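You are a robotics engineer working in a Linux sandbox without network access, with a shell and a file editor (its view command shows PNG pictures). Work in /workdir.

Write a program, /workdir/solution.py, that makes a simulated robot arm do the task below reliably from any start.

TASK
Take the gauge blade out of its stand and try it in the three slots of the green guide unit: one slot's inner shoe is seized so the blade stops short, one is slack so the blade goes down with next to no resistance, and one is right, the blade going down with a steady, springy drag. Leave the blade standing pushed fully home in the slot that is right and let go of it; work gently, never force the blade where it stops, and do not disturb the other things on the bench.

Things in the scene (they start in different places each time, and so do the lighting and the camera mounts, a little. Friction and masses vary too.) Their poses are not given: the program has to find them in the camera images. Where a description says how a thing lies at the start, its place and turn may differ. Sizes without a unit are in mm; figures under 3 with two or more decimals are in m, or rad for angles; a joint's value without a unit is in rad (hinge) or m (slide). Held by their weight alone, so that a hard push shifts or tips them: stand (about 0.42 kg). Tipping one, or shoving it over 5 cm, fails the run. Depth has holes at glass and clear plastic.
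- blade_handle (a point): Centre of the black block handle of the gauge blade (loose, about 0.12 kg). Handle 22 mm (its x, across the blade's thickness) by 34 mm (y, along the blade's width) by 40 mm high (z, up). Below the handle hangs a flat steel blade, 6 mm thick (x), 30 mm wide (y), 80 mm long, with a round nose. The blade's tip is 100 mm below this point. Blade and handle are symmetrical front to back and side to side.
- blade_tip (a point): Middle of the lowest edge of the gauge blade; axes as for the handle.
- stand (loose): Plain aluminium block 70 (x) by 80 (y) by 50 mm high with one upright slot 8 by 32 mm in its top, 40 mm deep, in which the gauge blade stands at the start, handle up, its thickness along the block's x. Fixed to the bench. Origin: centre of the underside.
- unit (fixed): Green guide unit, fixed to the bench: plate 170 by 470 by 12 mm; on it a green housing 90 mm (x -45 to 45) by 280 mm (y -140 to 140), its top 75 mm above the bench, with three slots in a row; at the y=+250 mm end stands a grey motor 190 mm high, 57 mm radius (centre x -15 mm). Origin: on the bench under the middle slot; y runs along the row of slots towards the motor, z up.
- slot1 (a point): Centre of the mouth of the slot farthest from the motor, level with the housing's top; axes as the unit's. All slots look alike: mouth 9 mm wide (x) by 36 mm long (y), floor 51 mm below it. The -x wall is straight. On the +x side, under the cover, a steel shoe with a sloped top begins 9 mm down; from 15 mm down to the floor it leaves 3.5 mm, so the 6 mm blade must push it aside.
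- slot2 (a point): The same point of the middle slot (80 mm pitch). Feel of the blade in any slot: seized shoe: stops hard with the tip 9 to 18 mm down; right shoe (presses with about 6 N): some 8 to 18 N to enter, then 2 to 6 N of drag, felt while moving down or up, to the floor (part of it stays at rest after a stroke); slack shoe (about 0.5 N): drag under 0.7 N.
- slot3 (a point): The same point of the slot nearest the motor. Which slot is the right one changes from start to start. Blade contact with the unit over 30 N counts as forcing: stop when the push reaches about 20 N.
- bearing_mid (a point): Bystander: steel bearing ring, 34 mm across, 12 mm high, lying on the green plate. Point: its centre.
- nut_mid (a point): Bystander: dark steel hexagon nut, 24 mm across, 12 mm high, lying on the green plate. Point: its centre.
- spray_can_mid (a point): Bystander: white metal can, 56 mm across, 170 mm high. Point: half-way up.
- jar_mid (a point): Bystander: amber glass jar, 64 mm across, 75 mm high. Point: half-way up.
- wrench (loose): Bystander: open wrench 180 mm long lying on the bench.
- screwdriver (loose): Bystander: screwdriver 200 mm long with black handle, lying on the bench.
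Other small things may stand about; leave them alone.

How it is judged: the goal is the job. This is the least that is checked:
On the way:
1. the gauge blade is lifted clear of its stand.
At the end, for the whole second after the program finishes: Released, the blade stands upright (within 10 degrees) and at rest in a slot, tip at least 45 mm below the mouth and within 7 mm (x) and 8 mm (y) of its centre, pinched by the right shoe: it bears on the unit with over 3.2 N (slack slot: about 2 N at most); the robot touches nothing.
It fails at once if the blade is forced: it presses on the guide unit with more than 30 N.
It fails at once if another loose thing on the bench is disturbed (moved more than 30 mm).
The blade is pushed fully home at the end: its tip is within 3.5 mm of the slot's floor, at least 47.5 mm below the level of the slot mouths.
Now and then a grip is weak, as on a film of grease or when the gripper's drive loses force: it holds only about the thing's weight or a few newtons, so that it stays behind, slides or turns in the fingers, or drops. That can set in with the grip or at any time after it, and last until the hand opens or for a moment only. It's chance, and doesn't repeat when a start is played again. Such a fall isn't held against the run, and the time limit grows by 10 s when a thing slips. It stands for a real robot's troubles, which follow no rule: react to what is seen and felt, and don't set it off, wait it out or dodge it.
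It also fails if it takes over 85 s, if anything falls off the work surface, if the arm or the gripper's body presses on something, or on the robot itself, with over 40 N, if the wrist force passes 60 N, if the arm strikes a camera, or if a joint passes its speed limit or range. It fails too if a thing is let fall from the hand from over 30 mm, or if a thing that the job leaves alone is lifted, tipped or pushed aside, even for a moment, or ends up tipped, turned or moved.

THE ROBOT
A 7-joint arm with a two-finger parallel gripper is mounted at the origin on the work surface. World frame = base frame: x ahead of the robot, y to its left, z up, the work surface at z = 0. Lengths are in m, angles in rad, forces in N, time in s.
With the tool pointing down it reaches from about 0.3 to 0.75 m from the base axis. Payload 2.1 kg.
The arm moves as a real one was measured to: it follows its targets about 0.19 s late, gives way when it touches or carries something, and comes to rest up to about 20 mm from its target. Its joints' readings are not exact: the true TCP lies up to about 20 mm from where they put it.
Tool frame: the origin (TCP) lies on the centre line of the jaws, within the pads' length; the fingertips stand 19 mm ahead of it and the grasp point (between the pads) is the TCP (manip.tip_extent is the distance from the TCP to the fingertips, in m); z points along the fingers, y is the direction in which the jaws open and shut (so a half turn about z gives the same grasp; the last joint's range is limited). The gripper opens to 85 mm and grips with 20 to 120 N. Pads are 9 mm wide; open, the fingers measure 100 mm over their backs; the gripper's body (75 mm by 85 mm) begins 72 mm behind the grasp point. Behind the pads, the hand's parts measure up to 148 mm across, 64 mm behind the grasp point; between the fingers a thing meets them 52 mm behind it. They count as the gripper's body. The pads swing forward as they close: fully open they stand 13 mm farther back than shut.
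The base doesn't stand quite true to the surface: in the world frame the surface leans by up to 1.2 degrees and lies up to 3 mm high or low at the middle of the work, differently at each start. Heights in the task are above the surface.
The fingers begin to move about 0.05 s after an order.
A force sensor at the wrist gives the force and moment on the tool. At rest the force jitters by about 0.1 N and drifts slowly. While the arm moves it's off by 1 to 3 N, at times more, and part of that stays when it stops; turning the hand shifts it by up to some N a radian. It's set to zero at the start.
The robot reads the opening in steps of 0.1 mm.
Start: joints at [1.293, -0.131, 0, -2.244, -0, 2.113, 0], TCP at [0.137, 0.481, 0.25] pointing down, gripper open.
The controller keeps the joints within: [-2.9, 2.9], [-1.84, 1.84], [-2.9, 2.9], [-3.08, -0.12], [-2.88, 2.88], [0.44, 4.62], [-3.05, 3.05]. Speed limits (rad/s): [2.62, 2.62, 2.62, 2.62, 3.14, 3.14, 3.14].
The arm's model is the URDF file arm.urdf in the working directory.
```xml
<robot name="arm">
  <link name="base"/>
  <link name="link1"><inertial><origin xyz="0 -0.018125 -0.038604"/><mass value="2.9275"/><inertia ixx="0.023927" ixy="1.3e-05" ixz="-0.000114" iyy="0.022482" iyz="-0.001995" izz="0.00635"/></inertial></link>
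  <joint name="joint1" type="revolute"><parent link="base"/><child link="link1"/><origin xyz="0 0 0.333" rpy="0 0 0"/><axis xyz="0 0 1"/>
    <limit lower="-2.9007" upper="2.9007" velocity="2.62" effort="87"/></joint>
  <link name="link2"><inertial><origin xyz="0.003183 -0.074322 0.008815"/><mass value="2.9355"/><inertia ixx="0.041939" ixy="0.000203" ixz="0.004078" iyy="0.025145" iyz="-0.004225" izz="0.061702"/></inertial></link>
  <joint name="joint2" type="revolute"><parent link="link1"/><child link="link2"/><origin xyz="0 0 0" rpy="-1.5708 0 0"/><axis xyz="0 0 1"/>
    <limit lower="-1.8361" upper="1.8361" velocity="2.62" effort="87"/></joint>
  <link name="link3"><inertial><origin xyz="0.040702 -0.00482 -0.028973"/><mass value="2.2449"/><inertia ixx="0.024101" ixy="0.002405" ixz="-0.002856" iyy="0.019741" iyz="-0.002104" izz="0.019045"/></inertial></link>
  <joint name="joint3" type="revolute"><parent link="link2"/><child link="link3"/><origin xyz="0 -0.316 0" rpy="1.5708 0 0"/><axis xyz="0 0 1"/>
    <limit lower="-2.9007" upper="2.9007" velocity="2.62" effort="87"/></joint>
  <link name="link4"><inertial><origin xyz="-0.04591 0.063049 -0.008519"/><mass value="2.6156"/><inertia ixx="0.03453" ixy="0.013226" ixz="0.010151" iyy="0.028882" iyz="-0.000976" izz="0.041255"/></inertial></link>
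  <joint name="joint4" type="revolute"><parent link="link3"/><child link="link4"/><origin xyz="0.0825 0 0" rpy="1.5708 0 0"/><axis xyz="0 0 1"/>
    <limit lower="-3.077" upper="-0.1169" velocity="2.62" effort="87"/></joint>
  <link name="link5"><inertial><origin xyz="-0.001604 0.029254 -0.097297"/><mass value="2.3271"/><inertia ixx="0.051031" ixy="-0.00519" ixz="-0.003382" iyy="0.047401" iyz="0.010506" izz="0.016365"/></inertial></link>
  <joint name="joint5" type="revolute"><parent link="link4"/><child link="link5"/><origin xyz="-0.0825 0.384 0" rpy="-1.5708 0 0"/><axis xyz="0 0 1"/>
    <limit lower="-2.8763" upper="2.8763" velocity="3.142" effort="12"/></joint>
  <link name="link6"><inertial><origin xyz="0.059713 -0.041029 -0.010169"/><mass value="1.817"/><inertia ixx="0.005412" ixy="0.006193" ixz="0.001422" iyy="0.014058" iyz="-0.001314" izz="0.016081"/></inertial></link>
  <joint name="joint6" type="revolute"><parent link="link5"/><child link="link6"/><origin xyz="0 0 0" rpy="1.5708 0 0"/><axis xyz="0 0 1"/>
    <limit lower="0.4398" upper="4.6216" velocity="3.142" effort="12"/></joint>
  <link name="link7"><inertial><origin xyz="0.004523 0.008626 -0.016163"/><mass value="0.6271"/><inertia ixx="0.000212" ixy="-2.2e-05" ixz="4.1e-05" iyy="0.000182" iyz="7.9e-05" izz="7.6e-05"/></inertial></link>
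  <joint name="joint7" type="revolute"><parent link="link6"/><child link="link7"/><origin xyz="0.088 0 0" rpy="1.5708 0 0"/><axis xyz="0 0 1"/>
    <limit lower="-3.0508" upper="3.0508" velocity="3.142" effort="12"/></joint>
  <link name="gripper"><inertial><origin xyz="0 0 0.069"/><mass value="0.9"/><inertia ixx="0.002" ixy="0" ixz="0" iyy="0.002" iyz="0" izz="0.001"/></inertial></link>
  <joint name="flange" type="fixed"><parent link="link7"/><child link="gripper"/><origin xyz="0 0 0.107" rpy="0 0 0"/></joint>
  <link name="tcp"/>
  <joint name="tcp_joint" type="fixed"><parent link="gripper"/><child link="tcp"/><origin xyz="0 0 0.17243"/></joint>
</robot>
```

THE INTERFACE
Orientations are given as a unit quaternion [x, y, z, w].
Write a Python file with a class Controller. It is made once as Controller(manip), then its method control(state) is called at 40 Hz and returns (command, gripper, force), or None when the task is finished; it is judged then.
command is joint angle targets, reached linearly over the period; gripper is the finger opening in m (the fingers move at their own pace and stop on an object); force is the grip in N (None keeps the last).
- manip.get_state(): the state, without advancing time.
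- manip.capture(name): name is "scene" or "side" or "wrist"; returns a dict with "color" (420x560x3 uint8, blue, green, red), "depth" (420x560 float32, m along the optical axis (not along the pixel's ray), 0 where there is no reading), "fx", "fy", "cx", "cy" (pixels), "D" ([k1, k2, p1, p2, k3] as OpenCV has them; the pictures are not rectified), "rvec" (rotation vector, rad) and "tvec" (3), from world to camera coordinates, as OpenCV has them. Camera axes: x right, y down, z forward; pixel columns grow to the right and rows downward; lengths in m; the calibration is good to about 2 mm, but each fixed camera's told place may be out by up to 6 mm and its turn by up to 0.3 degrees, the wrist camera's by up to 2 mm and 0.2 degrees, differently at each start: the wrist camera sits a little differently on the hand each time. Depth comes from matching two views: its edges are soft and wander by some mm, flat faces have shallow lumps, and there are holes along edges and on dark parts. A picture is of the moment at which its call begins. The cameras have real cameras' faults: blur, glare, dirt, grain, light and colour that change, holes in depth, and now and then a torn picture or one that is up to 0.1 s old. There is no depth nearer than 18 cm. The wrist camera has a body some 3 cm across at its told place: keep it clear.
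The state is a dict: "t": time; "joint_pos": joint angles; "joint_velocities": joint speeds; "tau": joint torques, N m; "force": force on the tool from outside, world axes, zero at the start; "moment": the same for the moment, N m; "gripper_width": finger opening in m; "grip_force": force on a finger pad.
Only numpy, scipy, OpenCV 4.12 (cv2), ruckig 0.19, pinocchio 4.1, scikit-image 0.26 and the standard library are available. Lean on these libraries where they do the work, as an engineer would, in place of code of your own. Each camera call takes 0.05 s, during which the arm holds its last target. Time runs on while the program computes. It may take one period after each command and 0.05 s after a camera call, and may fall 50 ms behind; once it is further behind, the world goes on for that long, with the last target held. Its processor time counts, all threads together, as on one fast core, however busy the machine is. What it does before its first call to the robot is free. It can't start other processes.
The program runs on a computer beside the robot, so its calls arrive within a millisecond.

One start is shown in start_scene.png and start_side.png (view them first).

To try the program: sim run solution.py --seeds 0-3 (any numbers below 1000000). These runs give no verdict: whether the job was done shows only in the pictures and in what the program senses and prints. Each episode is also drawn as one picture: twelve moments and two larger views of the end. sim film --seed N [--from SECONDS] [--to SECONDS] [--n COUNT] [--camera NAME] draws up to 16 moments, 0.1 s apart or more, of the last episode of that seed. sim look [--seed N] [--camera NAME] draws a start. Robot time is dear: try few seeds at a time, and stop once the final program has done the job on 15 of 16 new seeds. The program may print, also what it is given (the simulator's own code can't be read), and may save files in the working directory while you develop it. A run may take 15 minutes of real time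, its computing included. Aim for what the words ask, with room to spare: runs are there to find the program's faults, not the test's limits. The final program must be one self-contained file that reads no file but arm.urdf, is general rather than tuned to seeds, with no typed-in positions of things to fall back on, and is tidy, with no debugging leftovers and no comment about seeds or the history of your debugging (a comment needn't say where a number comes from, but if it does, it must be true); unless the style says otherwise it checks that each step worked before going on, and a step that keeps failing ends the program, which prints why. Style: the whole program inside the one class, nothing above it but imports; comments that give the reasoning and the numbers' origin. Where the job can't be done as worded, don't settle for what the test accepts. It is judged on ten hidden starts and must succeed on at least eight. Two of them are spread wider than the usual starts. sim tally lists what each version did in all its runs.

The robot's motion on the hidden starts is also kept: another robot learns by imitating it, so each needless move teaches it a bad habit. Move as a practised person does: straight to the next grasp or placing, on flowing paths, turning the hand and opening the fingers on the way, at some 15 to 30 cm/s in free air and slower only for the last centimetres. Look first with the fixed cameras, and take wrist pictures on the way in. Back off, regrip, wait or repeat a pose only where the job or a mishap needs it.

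View /workdir/start_scene.png

View /workdir/start_side.png

```bash
cd /workdir; ls -la; sim --help; sim run --help; sim look --help; sim film --help; nproc; python -V
```

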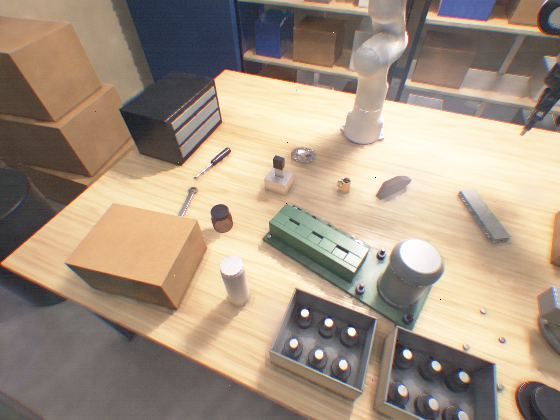

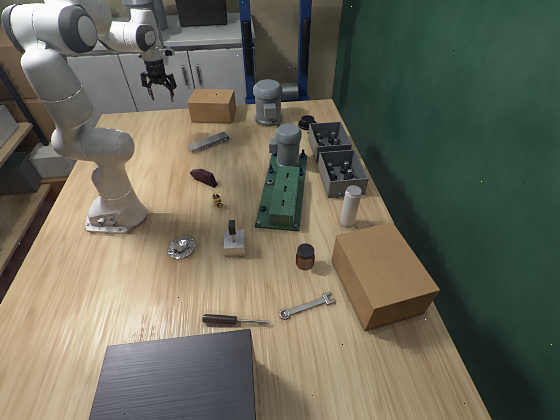

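```text
total 728
drwxr-xr-x  3 agent agent   4096 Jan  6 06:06 .
drwxr-xr-x 23 root  root    4096 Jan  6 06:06 ..
-rw-r--r--  1 agent agent   3549 Jan  1  1970 arm.urdf
drwxr-xr-x  2 agent agent   4096 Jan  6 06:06 pics
-rw-r--r--  1 agent agent 376552 Jan  1  1970 start_scene.png
-rw-r--r--  1 agent agent 348499 Jan  1  1970 start_side.png
usage: sim [-h] {run,look,film,tally} ...

positional arguments:
  {run,look,film,tally}

options:
  -h, --help            show this help message and exit
usage: sim run [-h] [--seeds SEEDS] [--film] program

positional arguments:
  program

options:
  -h, --help     show this help message and exit
  --seeds SEEDS
  --film
usage: sim look [-h] [--seed SEED] [--camera CAMERA]

options:
  -h, --help       show this help message and exit
  --seed SEED
  --camera CAMERA
usage: sim film [-h] [--seed SEED] [--from START] [--to STOP] [--n N]
                [--camera CAMERA]

options:
  -h, --help       show this help message and exit
  --seed SEED
  --from START
  --to STOP
  --n N
  --camera CAMERA
4
Python 3.13.15
```

```bash
cd /workdir; mkdir -p data; cat > grab.py <<'E'
import numpy as np, pickle, time, os
class Controller:
    def __init__(s, m):
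        s.m=m
        print([a for a in dir(m) if not a.startswith('_')], m.tip_extent)
    def control(s, st):
        d={n:s.m.capture(n) for n in ('scene','side','wrist')}
        d['scene2']=s.m.capture('scene'); d['side2']=s.m.capture('side')
        d['st']=st
        n=len(os.listdir('data'))
        pickle.dump(d,open('data/s%d.pkl'%n,'wb'))
        print(n,st)
        for k in ('scene','side','wrist'): print({a:b for a,b in d[k].items() if a not in('color','depth')})
        return None
E
sim run grab.py --seeds 0; ls data pics; sim tally; for s in 1 2; do sim look --seed $s; done
```

```text
seed 0: ran (1.55 s)
  peaks (forces smoothed over 0.04 s; joint_speed as a share of its limit): {'wrist_N': 0.04, 'joint_speed': 0.0}
  printed:
    ['PlanningError', 'capture', 'get_state', 'tip_extent'] 0.019
    0 {'t': 0.0, 'joint_pos': array([ 1.29299896e+00, -1.26486049e-01, -1.07279082e-05, -2.24331723e+00,
           -1.12176122e-07,  2.11258412e+00,  1.97168577e-06]), 'joint_velocities': array([-0.00196415, -0.00102502, -0.00182504, -0.00047245,  0.00077756,
            0.00313405,  0.00057209]), 'tau': array([ -0.12262962, -27.33619662,  -0.21740757,  23.31591974,
             0.6725102 ,   2.4237015 ,  -0.04024245]), 'force': array([0., 0., 0.]), 'moment': array([-0.00439928, -0.00284562, -0.00661722]), 'grip_force': 0.0, 'gripper_width': 0.085436}
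    {'fx': 294.62222222222226, 'fy': 294.62222222222226, 'cx': 279.5, 'cy': 209.5, 'D': array([ 0.003 , -0.0001,  0.    ,  0.    ,  0.    ]), 'rvec': array([ 1.47290066,  2.19524422, -0.76283979]), 'tvec': array([ 0.31444765, -0.33320677,  1.27743173])}
    {'fx': 320.4075, 'fy': 320.45125, 'cx': 281.24125000000004, 'cy': 205.66750000000002, 'D': array([-0.03299,  0.0374 ,  0.00034, -0.00014, -0.01302]), 'rvec': array([ 2.34238729, -0.15082813,  0.06814792]), 'tvec': array([-0.61041331,  0.03646606,  1.22911154])}
    {'fx': 342.60625, 'fy': 341.7925, 'cx': 276.6125, 'cy': 208.88750000000002, 'D': array([-0.05036,  0.06133,  0.00013,  0.00062, -0.02095]), 'rvec': array([-0.42578173, -3.04783033, -0.40621424]), 'tvec': array([-0.00788764, -0.51412526,  0.27556186])}
1 run
data:
s0.pkl

pics:
version 1, grab.py: 1 runs, on seeds 0; peak wrist force 0 N, highest fall 0 mm, largest shift of a thing to be left alone 0 mm
The program as it stands hasn't run.
picture: /workdir/pics/look_1.png
picture: /workdir/pics/look_2.png
```

View /workdir/pics/look_1.png

View /workdir/pics/look_2.png

```bash
cd /workdir; cat > v.py <<'E'
import pickle,cv2,numpy as np,sys
d=pickle.load(open('data/s0.pkl','rb'))
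rows=[]
for k in ('scene','side','wrist'):
    c=d[k]; z=c['depth']
    R=cv2.Rodrigues(c['rvec'])[0]; print(k,-R.T@c['tvec'],R)
    dd=cv2.applyColorMap(np.clip(z/(2 if k!='wrist' else .8)*255,0,255).astype('uint8'),cv2.COLORMAP_TURBO); dd[z==0]=0
    rows.append(np.hstack([c['color'],dd]))
cv2.imwrite('pics/v.png',np.vstack(rows))
E
python v.py
```

View /workdir/pics/v.png

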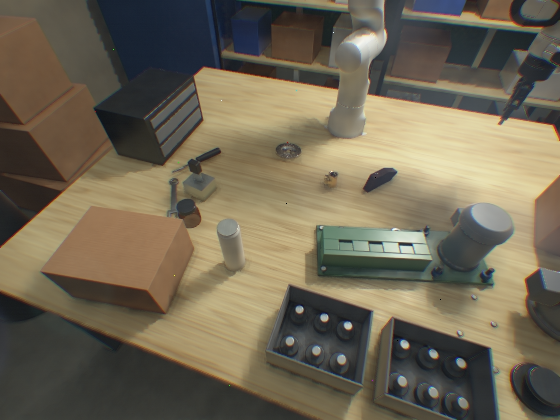

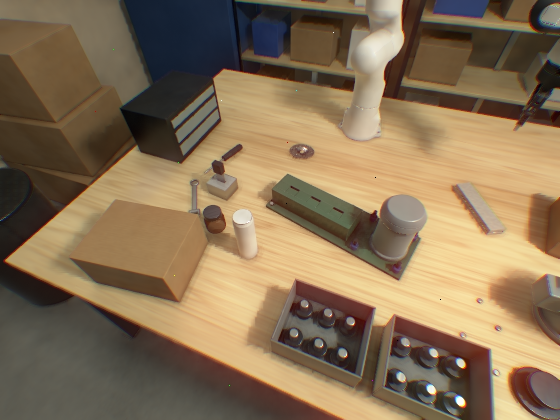

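```text
scene [1.10873286 0.09227622 0.7771309 ] [[-0.37325581  0.92755845  0.01775988]
 [ 0.7166687   0.30044304 -0.62938061]
 [-0.58912314 -0.22219202 -0.77689422]]
side [ 0.49166828 -0.92377875  0.88856315] [[ 0.99154754 -0.12969726  0.00347669]
 [-0.08832968 -0.69443129 -0.71411698]
 [ 0.09503334  0.70777384 -0.70001776]]
wrist [0.10830421 0.40997277 0.40064181] [[-9.61681899e-01  2.74166233e-01 -8.95680936e-04]
 [ 2.64361342e-01  9.28145702e-01  2.62027931e-01]
 [ 7.26705332e-02  2.51750735e-01 -9.65059874e-01]]
```

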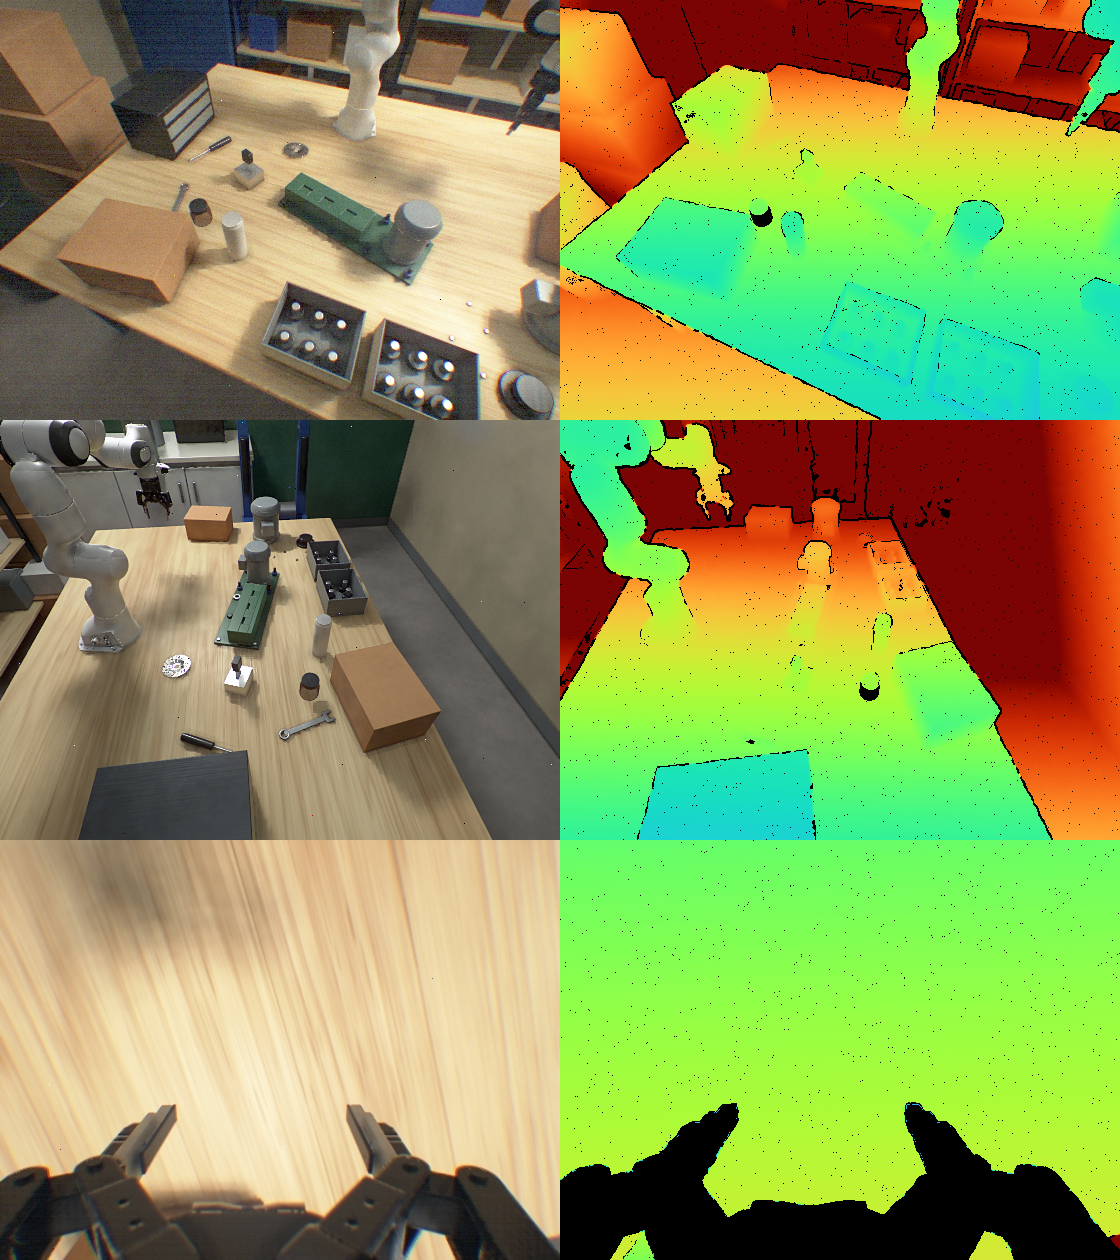

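```bash
cd /workdir; sed -i '/print(\[a/d;/print(n,st)/d;/for k in/d' grab.py; sim run grab.py --seeds 1-5 | grep seed; ls data
cat > v.py <<'E'
import pickle,cv2,numpy as np,sys
def cloud(c):
    K=np.array([[c['fx'],0,c['cx']],[0,c['fy'],c['cy']],[0,0,1]])
    u,v=np.meshgrid(np.arange(560.),np.arange(420.))
    r=cv2.undistortPoints(np.stack([u,v],-1).reshape(-1,1,2),K,c['D']).reshape(-1,2)
    z=c['depth'].ravel(); P=np.c_[r*z[:,None],z]
    R=cv2.Rodrigues(c['rvec'])[0]
    return ((P-c['tvec'])@R)[z>0],c['color'].reshape(-1,3)[z>0]
rows=[]
for i in range(6):
    d=pickle.load(open('data/s%d.pkl'%i,'rb'))
    r=[]
    for k in ('scene','side'):
        P,C=cloud(d[k]); o=np.argsort(P[:,2]);P=P[o];C=C[o]
        m=P[:,2]<.25
        im=np.zeros((300,450,3),'uint8');h=im.copy()
        cols=cv2.applyColorMap(np.clip((P[:,2]+.02)/.2*255,0,255).astype('uint8')[:,None],cv2.COLORMAP_TURBO)[:,0]
        for p,c,cc in zip(P[m],C[m],cols[m]):
            x,y=int((p[1]+.6)*400),int((p[0]-.1)*400)
            if 0<=x<449 and 0<=y<299: im[y:y+2,x:x+2]=c;h[y:y+2,x:x+2]=cc
        r+=[im,h]
    rows.append(np.hstack(r))
cv2.imwrite('pics/v.png',np.vstack(rows))
E
python v.py
```

View /workdir/pics/v.png

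```text
seed 1: ran (1.55 s)
seed 2: ran (1.55 s)
seed 3: ran (1.55 s)
seed 4: ran (1.55 s)
seed 5: ran (1.55 s)
s0.pkl
s1.pkl
s2.pkl
s3.pkl
s4.pkl
s5.pkl
```

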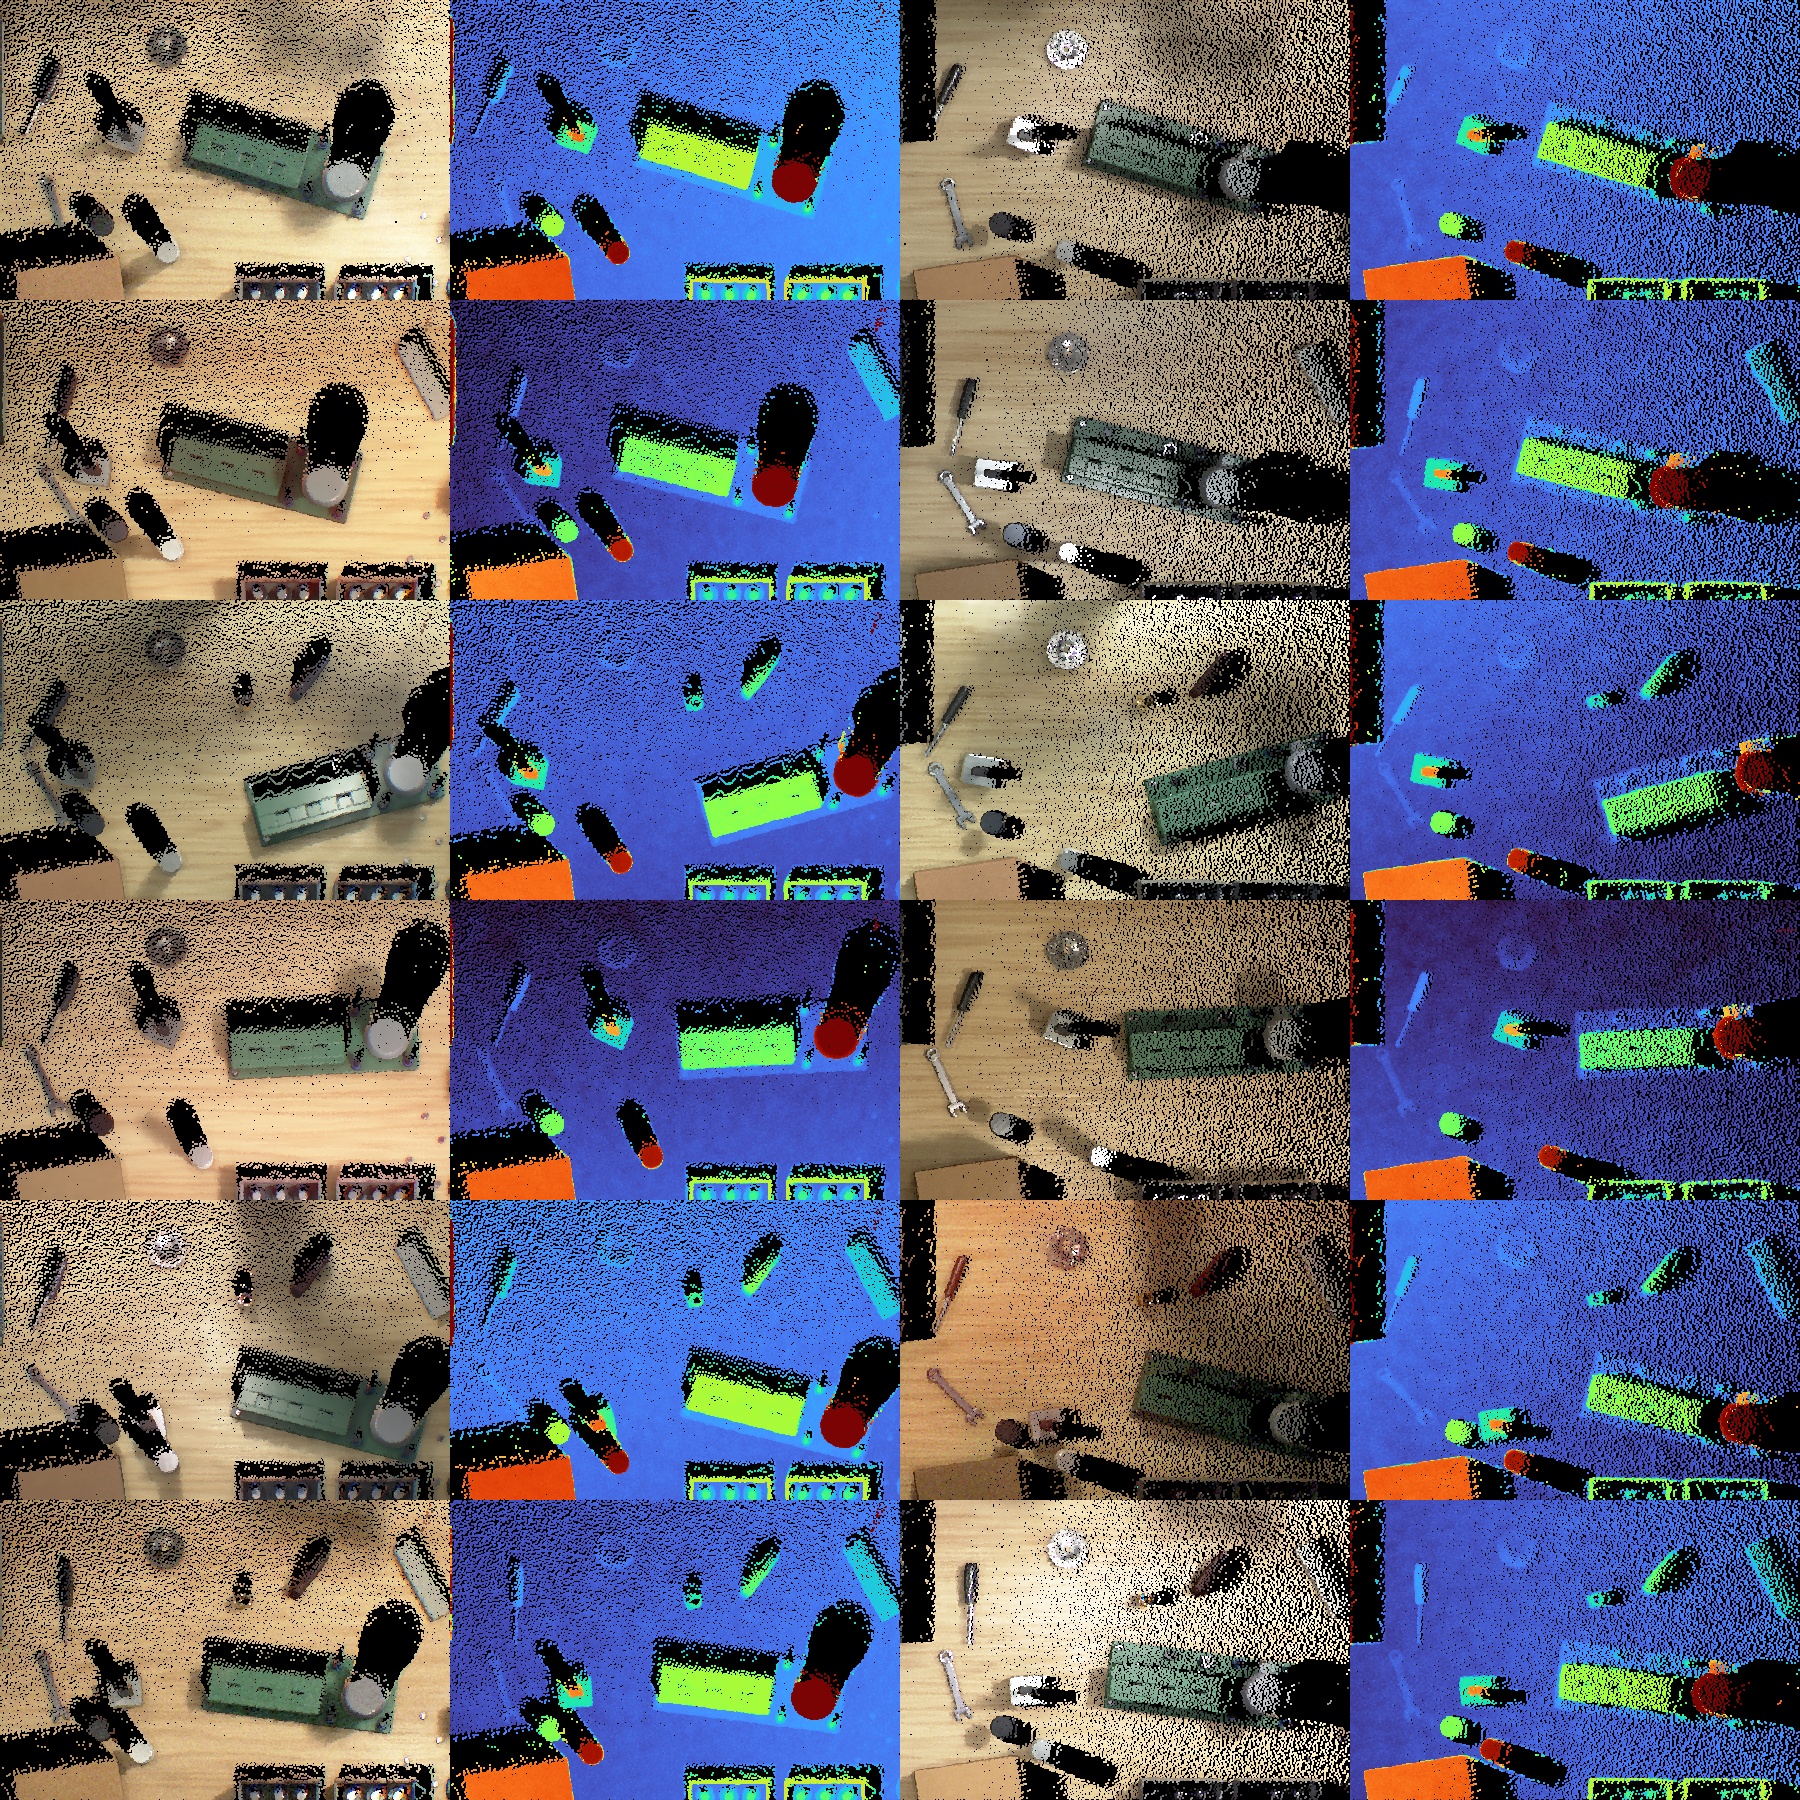

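```bash
cd /workdir; cat > base.py <<'E'
import cv2
import numpy as np
import pinocchio as pin
from ruckig import InputParameter, OutputParameter, Ruckig
from scipy.spatial.transform import Rotation
import pickle,os,time

class Controller:
    DT=0.025
    def __init__(self, manip):
        cv2.setNumThreads(1)
        self.manip=manip
        self.model=pin.buildModelFromUrdf('arm.urdf'); self.data=self.model.createData()
        self.tcp=self.model.getFrameId('tcp')
        self.rays={}
        self.job=self.run(); self.log=[]; self.pics=[]
        self.width=0.085; self.grip=40
    def fk(self,q):
        pin.framesForwardKinematics(self.model,self.data,q)
        return self.data.oMf[self.tcp].homogeneous.copy()
    def jac(self,q):
        return pin.computeFrameJacobian(self.model,self.data,q,self.tcp,pin.LOCAL_WORLD_ALIGNED)
    def ik(self,p,R,q):
        q=q.copy()
        for _ in range(3):
            T=self.fk(q); e=np.r_[p-T[:3,3],pin.log3(R@T[:3,:3].T)]
            J=np.vstack([self.jac(q),np.eye(7)[2]])
            q+=np.linalg.solve(J,np.r_[e,-q[2]])
        return q
    def cloud(self,pic,step=1):
        key=(pic['fx'],step)
        if key not in self.rays:
            K=np.array([[pic['fx'],0,pic['cx']],[0,pic['fy'],pic['cy']],[0,0,1]])
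            u,v=np.meshgrid(np.arange(0.,560,step),np.arange(0.,420,step))
            r=cv2.undistortPoints(np.stack([u,v],-1).reshape(-1,1,2),K,pic['D']).reshape(-1,2)
            self.rays[key]=np.c_[r,np.ones(len(r))].astype(np.float32)
        z=pic['depth'][::step,::step].ravel(); ok=z>0
        R=cv2.Rodrigues(pic['rvec'])[0]
        return (self.rays[key][ok]*z[ok,None]-pic['tvec'])@R, pic['color'][::step,::step].reshape(-1,3)[ok]
    def plane(self,P,bands):
        A=np.c_[P[:,:2],np.ones(len(P))]; c=np.array([0,0,np.median(P[:,2])])
        for b in bands:
            m=np.abs(P[:,2]-A@c)<b
            c=np.linalg.lstsq(A[m],P[m,2],rcond=None)[0]
        return c
    def blobs(self,P,cell=0.006):
        ij=((P[:,:2]+1)/cell).astype(int); g=np.zeros((int(2/cell)+1,)*2,np.uint8); g[ij[:,0],ij[:,1]]=1
        n,lab=cv2.connectedComponents(g); l=lab[ij[:,0],ij[:,1]]
        return [np.flatnonzero(l==k) for k in np.flatnonzero(np.bincount(l)>=12)]
    def box(self,xy,trim=1.5):
        best=None
        a=np.radians(np.arange(0,180,1.)); d=np.stack([np.cos(a),np.sin(a)])
        lo,hi=np.percentile(xy[::max(1,len(xy)//800)]@d,[trim,100-trim],axis=0); w=hi-lo
        k=np.argmin(w[:90]*w[90:]); s,l=(k,k+90) if w[k]<w[k+90] else (k+90,k)
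        return d[:,s]*(lo+hi)[s]/2+d[:,l]*(lo+hi)[l]/2, a[s], w[s], w[l]
    def survey(self,pics):
        Ps=[];Cs=[];pl=[]
        for pic in pics:
            P,C=self.cloud(pic); r=np.hypot(P[:,0],P[:,1])
            m=(r>.2)&(r<.95)&(P[:,0]>0)&(np.abs(P[:,2]-.1)<.14); P=P[m];C=C[m]
            c=self.plane(P[P[:,2]<.03][::10],(.02,.01,.005,.003)); pl.append(c)
            P[:,2]-=P[:,:2]@c[:2]+c[2]; m=P[:,2]>.008;Ps.append(P[m]);Cs.append(C[m])
        P=np.vstack(Ps);C=np.vstack(Cs).astype(float); c=np.mean(pl,0)
        m=np.abs(P[:,2]-.075)<.007; Q=P[m]; res=[]
        for b in self.blobs(Q):
            if len(b)>300:
                ce,a,s,l=self.box(Q[b,:2]); res.append((abs(s-.09)+abs(l-.275),ce,a,s,l))
        e,ce,a,s,l=min(res,key=lambda r:r[0])
        ey=np.array([-np.sin(a),np.cos(a)]); hi=P[P[:,2]>.16,:2]
        if np.sum(np.linalg.norm(hi-ce-.25*ey,axis=1)<.06)<np.sum(np.linalg.norm(hi-ce+.25*ey,axis=1)<.06): a-=np.pi
        unit=np.r_[ce,ce@c[:2]+c[2]+.075,a]; print('unit',unit.round(3),round(e,3),s,l,np.round(pl,4))
        m=np.abs(P[:,2]-.125)<.012; Q=P[m]; res=[]
        for b in self.blobs(Q):
            ce=np.median(Q[b,:2],0); d=np.linalg.norm(P[:,:2]-ce,axis=1)
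            if np.percentile(np.linalg.norm(Q[b,:2]-ce,axis=1),90)>.03 or np.sum((d<.025)&(P[:,2]>.145))>5: continue
            top=P[(d<.06)&(np.abs(P[:,2]-.05)<.005)]
            if len(top)>50: res.append((len(top),ce,self.box(top[:,:2]),self.box(Q[b,:2])))
        print(res)
        n,ce,bx,bh=max(res,key=lambda r:r[0])
        a=bx[1]+np.round((bh[1]-bx[1])/(np.pi/2))*np.pi/2
        return unit,np.r_[ce,ce@c[:2]+c[2]+.11,a],c
    def rot(self,yaw):
        c,s=np.cos(yaw),np.sin(yaw)
        return np.array([[c,s,0],[s,-c,0],[0,0,-1.]])
    def control(self,st):
        self.st=st
        try: next(self.job)
        except StopIteration:
            pickle.dump((self.log,self.pics),open('data/e%d.pkl'%len(os.listdir('data')),'wb')); return None
        self.log.append(dict(st,cmd=self.cmd.copy(),ref=self.qref.copy()))
        return self.cmd,self.width,self.grip
    def snap(self,tag):
        st=self.manip.get_state(); p=self.manip.capture('wrist'); p['st']=st; p['tag']=tag; self.pics.append(p); return p
    def go(self,goal,v=.25,hold=0,snap=False):
        i=self.inp; i.target_position=list(goal); i.max_velocity=[v,v,v,1.2]
        n=0
        while True:
            r=self.otg.update(i,self.out); self.out.pass_to_input(i)
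            x=np.array(self.out.new_position); self.qref=self.ik(x[:3],self.rot(x[3]),self.qref); self.cmd=self.qref+self.bias
            yield
            if int(r)==1: break
        for _ in range(int(hold*40)): yield
    def settle(self,T,k=.06):
        for _ in range(int(T*40)):
            self.bias+=k*(self.qref-self.st['joint_pos']); self.cmd=self.qref+self.bias; yield
    def run(self):
        unit,h,c=self.survey([self.manip.capture(n) for n in('scene','side')])
        self.qref=self.st['joint_pos'].copy(); self.bias=np.zeros(7); T=self.fk(self.qref)
        self.cmd=self.qref.copy(); self.snap('start')
        self.otg=Ruckig(4,self.DT); self.inp=InputParameter(4); self.out=OutputParameter(4)
        self.inp.current_position=list(T[:3,3])+[np.arctan2(T[1,0],T[0,0])]
        self.inp.max_acceleration=[.8,.8,.8,3]; self.inp.max_jerk=[5,5,5,20]
        yaw=(h[3]+np.pi/2)%np.pi-np.pi; uy=(unit[3]+np.pi/2)%np.pi-np.pi
        yield from self.go([.45,.1,.3,-.3]); self.width=.05
        yield from self.go([h[0],h[1],h[2]+.12,yaw],hold=1); self.snap('h120')
        yield from self.settle(1.5); self.snap('h120')
        yield from self.go([h[0],h[1],h[2]+.07,yaw],hold=1); self.snap('h70')
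        yield from self.settle(1); self.snap('h70')
        yield from self.go([h[0],h[1],h[2]+.15,yaw])
        ey=np.array([-np.sin(unit[3]),np.cos(unit[3])]); self.width=.022
        for k in (-1,0,1):
            yield from self.go([*(unit[:2]+.08*k*ey),unit[2]+.12,uy],hold=.6); self.snap('u')
            yield from self.settle(1); self.snap('u')
        for dz in (-.04,0):
            yield from self.go([*(unit[:2]+.08*k*ey),unit[2]+.12+dz,uy],v=.02,hold=.6); self.snap('u')
E
cat > t.py <<'E'
import base,pickle,time
c=base.Controller(None)
for i in range(6):
    d=pickle.load(open('data/s%d.pkl'%i,'rb')); t=time.time(); print(c.survey([d['scene'],d['side']]),time.time()-t);print()
E
python t.py
```

```text
unit [ 0.487  0.017  0.084 -0.297] 0.003 0.08828336538442688 0.27403997002870956 [[-0.0045  0.0149  0.0127]
 [-0.005   0.0135  0.009 ]]
[(598, array([ 0.44057969, -0.28684369]), (array([ 0.43771126, -0.28511432]), np.float64(2.792526803190927), np.float64(0.06776356393207228), np.float64(0.08168449501828894)), (array([ 0.43695804, -0.28624615]), np.float64(2.8623399732707004), np.float64(0.023337297934527934), np.float64(0.03643273135917352)))]
(array([ 0.48737622,  0.01713161,  0.08377478, -0.29670597]), array([ 0.44057969, -0.28684369,  0.11468123,  2.7925268 ]), array([-0.00475739,  0.01419911,  0.01085016])) 0.20071840286254883

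unit [ 0.515 -0.034  0.075 -0.244] 0.005 0.09194450158246503 0.27216853467247254 [[ 0.0026  0.0179 -0.0039]
 [ 0.0068  0.0154 -0.0002]]
[(637, array([ 0.53137154, -0.36934546]), (array([ 0.53185756, -0.3700683 ]), np.float64(3.0543261909900767), np.float64(0.07261056349503825), np.float64(0.08102422383536229)), (array([ 0.52779243, -0.36984906]), np.float64(2.8797932657906435), np.float64(0.026329915234672874), np.float64(0.036727671508898885)))]
(array([ 0.515381  , -0.03444206,  0.0747651 , -0.2443461 ]), array([ 0.53137154, -0.36934546,  0.10426769,  3.05432619]), array([ 0.00470301,  0.01663945, -0.00208565])) 0.10910868644714355

unit [0.609 0.179 0.072 0.262] 0.005 0.08995448132868777 0.27036294191114496 [[-0.0162  0.0003  0.0093]
 [-0.0191 -0.0025  0.0067]]
[(667, array([ 0.53190714, -0.40255512]), (array([ 0.5289491 , -0.40322412]), np.float64(2.9670597283903604), np.float64(0.06791268592031752), np.float64(0.07875169573288593)), (array([ 0.53117715, -0.40220052]), np.float64(3.12413936106985), np.float64(0.023984541377557678), np.float64(0.036492384380495124))), (59, array([ 0.81592013, -0.33372317]), (array([ 0.81199821, -0.29807852]), np.float64(1.6929693744344996), np.float64(0.0025146561131556555), np.float64(0.09195241352128647)), (array([ 0.81660845, -0.33356344]), np.float64(1.5882496193148399), np.float64(0.015180829399824791), np.float64(0.023119465026526842)))]
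(array([0.60946019, 0.17914375, 0.07204672, 0.26179939]), array([ 0.53190714, -0.40255512,  0.10907132,  2.96705973]), array([-0.01760355, -0.00113355,  0.00797845])) 0.10987234115600586

unit [0.468 0.117 0.067 0.052] 0.004 0.08810354027492207 0.27328234708599763 [[ 0.0213  0.0041 -0.0177]
 [ 0.02    0.0007 -0.0186]]
[(542, array([ 0.42640011, -0.196552  ]), (array([ 0.4247278 , -0.19517249]), np.float64(2.775073510670984), np.float64(0.06578968876856245), np.float64(0.07758718608605232)), (array([ 0.42326078, -0.19403236]), np.float64(2.91469985083053), np.float64(0.023295645015921296), np.float64(0.03826205715597511)))]
(array([0.46774175, 0.11677674, 0.06681398, 0.05235988]), array([ 0.42640011, -0.196552  ,  0.10020132,  2.77507351]), array([ 0.02068211,  0.00241801, -0.01814227])) 0.10480594635009766

unit [ 0.61   0.137  0.079 -0.244] 0.004 0.08865963539048383 0.27266419118741453 [[-0.0153 -0.0045  0.0173]
 [-0.0151 -0.0018  0.0093]]
[(420, array([ 0.66305349, -0.23205817]), (array([ 0.65857762, -0.23229445]), np.float64(0.15707963267948966), np.float64(0.06738728873378286), np.float64(0.08112810180198649)), (array([ 0.66009278, -0.23040972]), np.float64(0.12217304763960307), np.float64(0.022524518970878593), np.float64(0.039547685918640996)))]
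(array([ 0.61019138,  0.13697571,  0.0786405 , -0.2443461 ]), array([ 0.66305349, -0.23205817,  0.11399251,  0.15707963]), array([-0.01517932, -0.00312822,  0.01333128])) 0.11501908302307129

unit [ 0.572  0.062  0.08  -0.122] 0.007 0.09050121780619302 0.26806637100523073 [[-0.0023  0.0141  0.0044]
 [ 0.0006  0.0199  0.0038]]
[(639, array([ 0.57914818, -0.28790923]), (array([ 0.57834774, -0.28643828]), np.float64(0.05235987755982989), np.float64(0.07035288167649567), np.float64(0.07582810629872494)), (array([ 0.57658104, -0.28210781]), np.float64(0.10471975511965978), np.float64(0.023412529584842634), np.float64(0.043116319038461415)))]
(array([ 0.57240582,  0.06174465,  0.07968941, -0.12217305]), array([ 0.57914818, -0.28790923,  0.10874296,  0.05235988]), array([-0.00084764,  0.01699034,  0.00412554])) 0.10614442825317383
```

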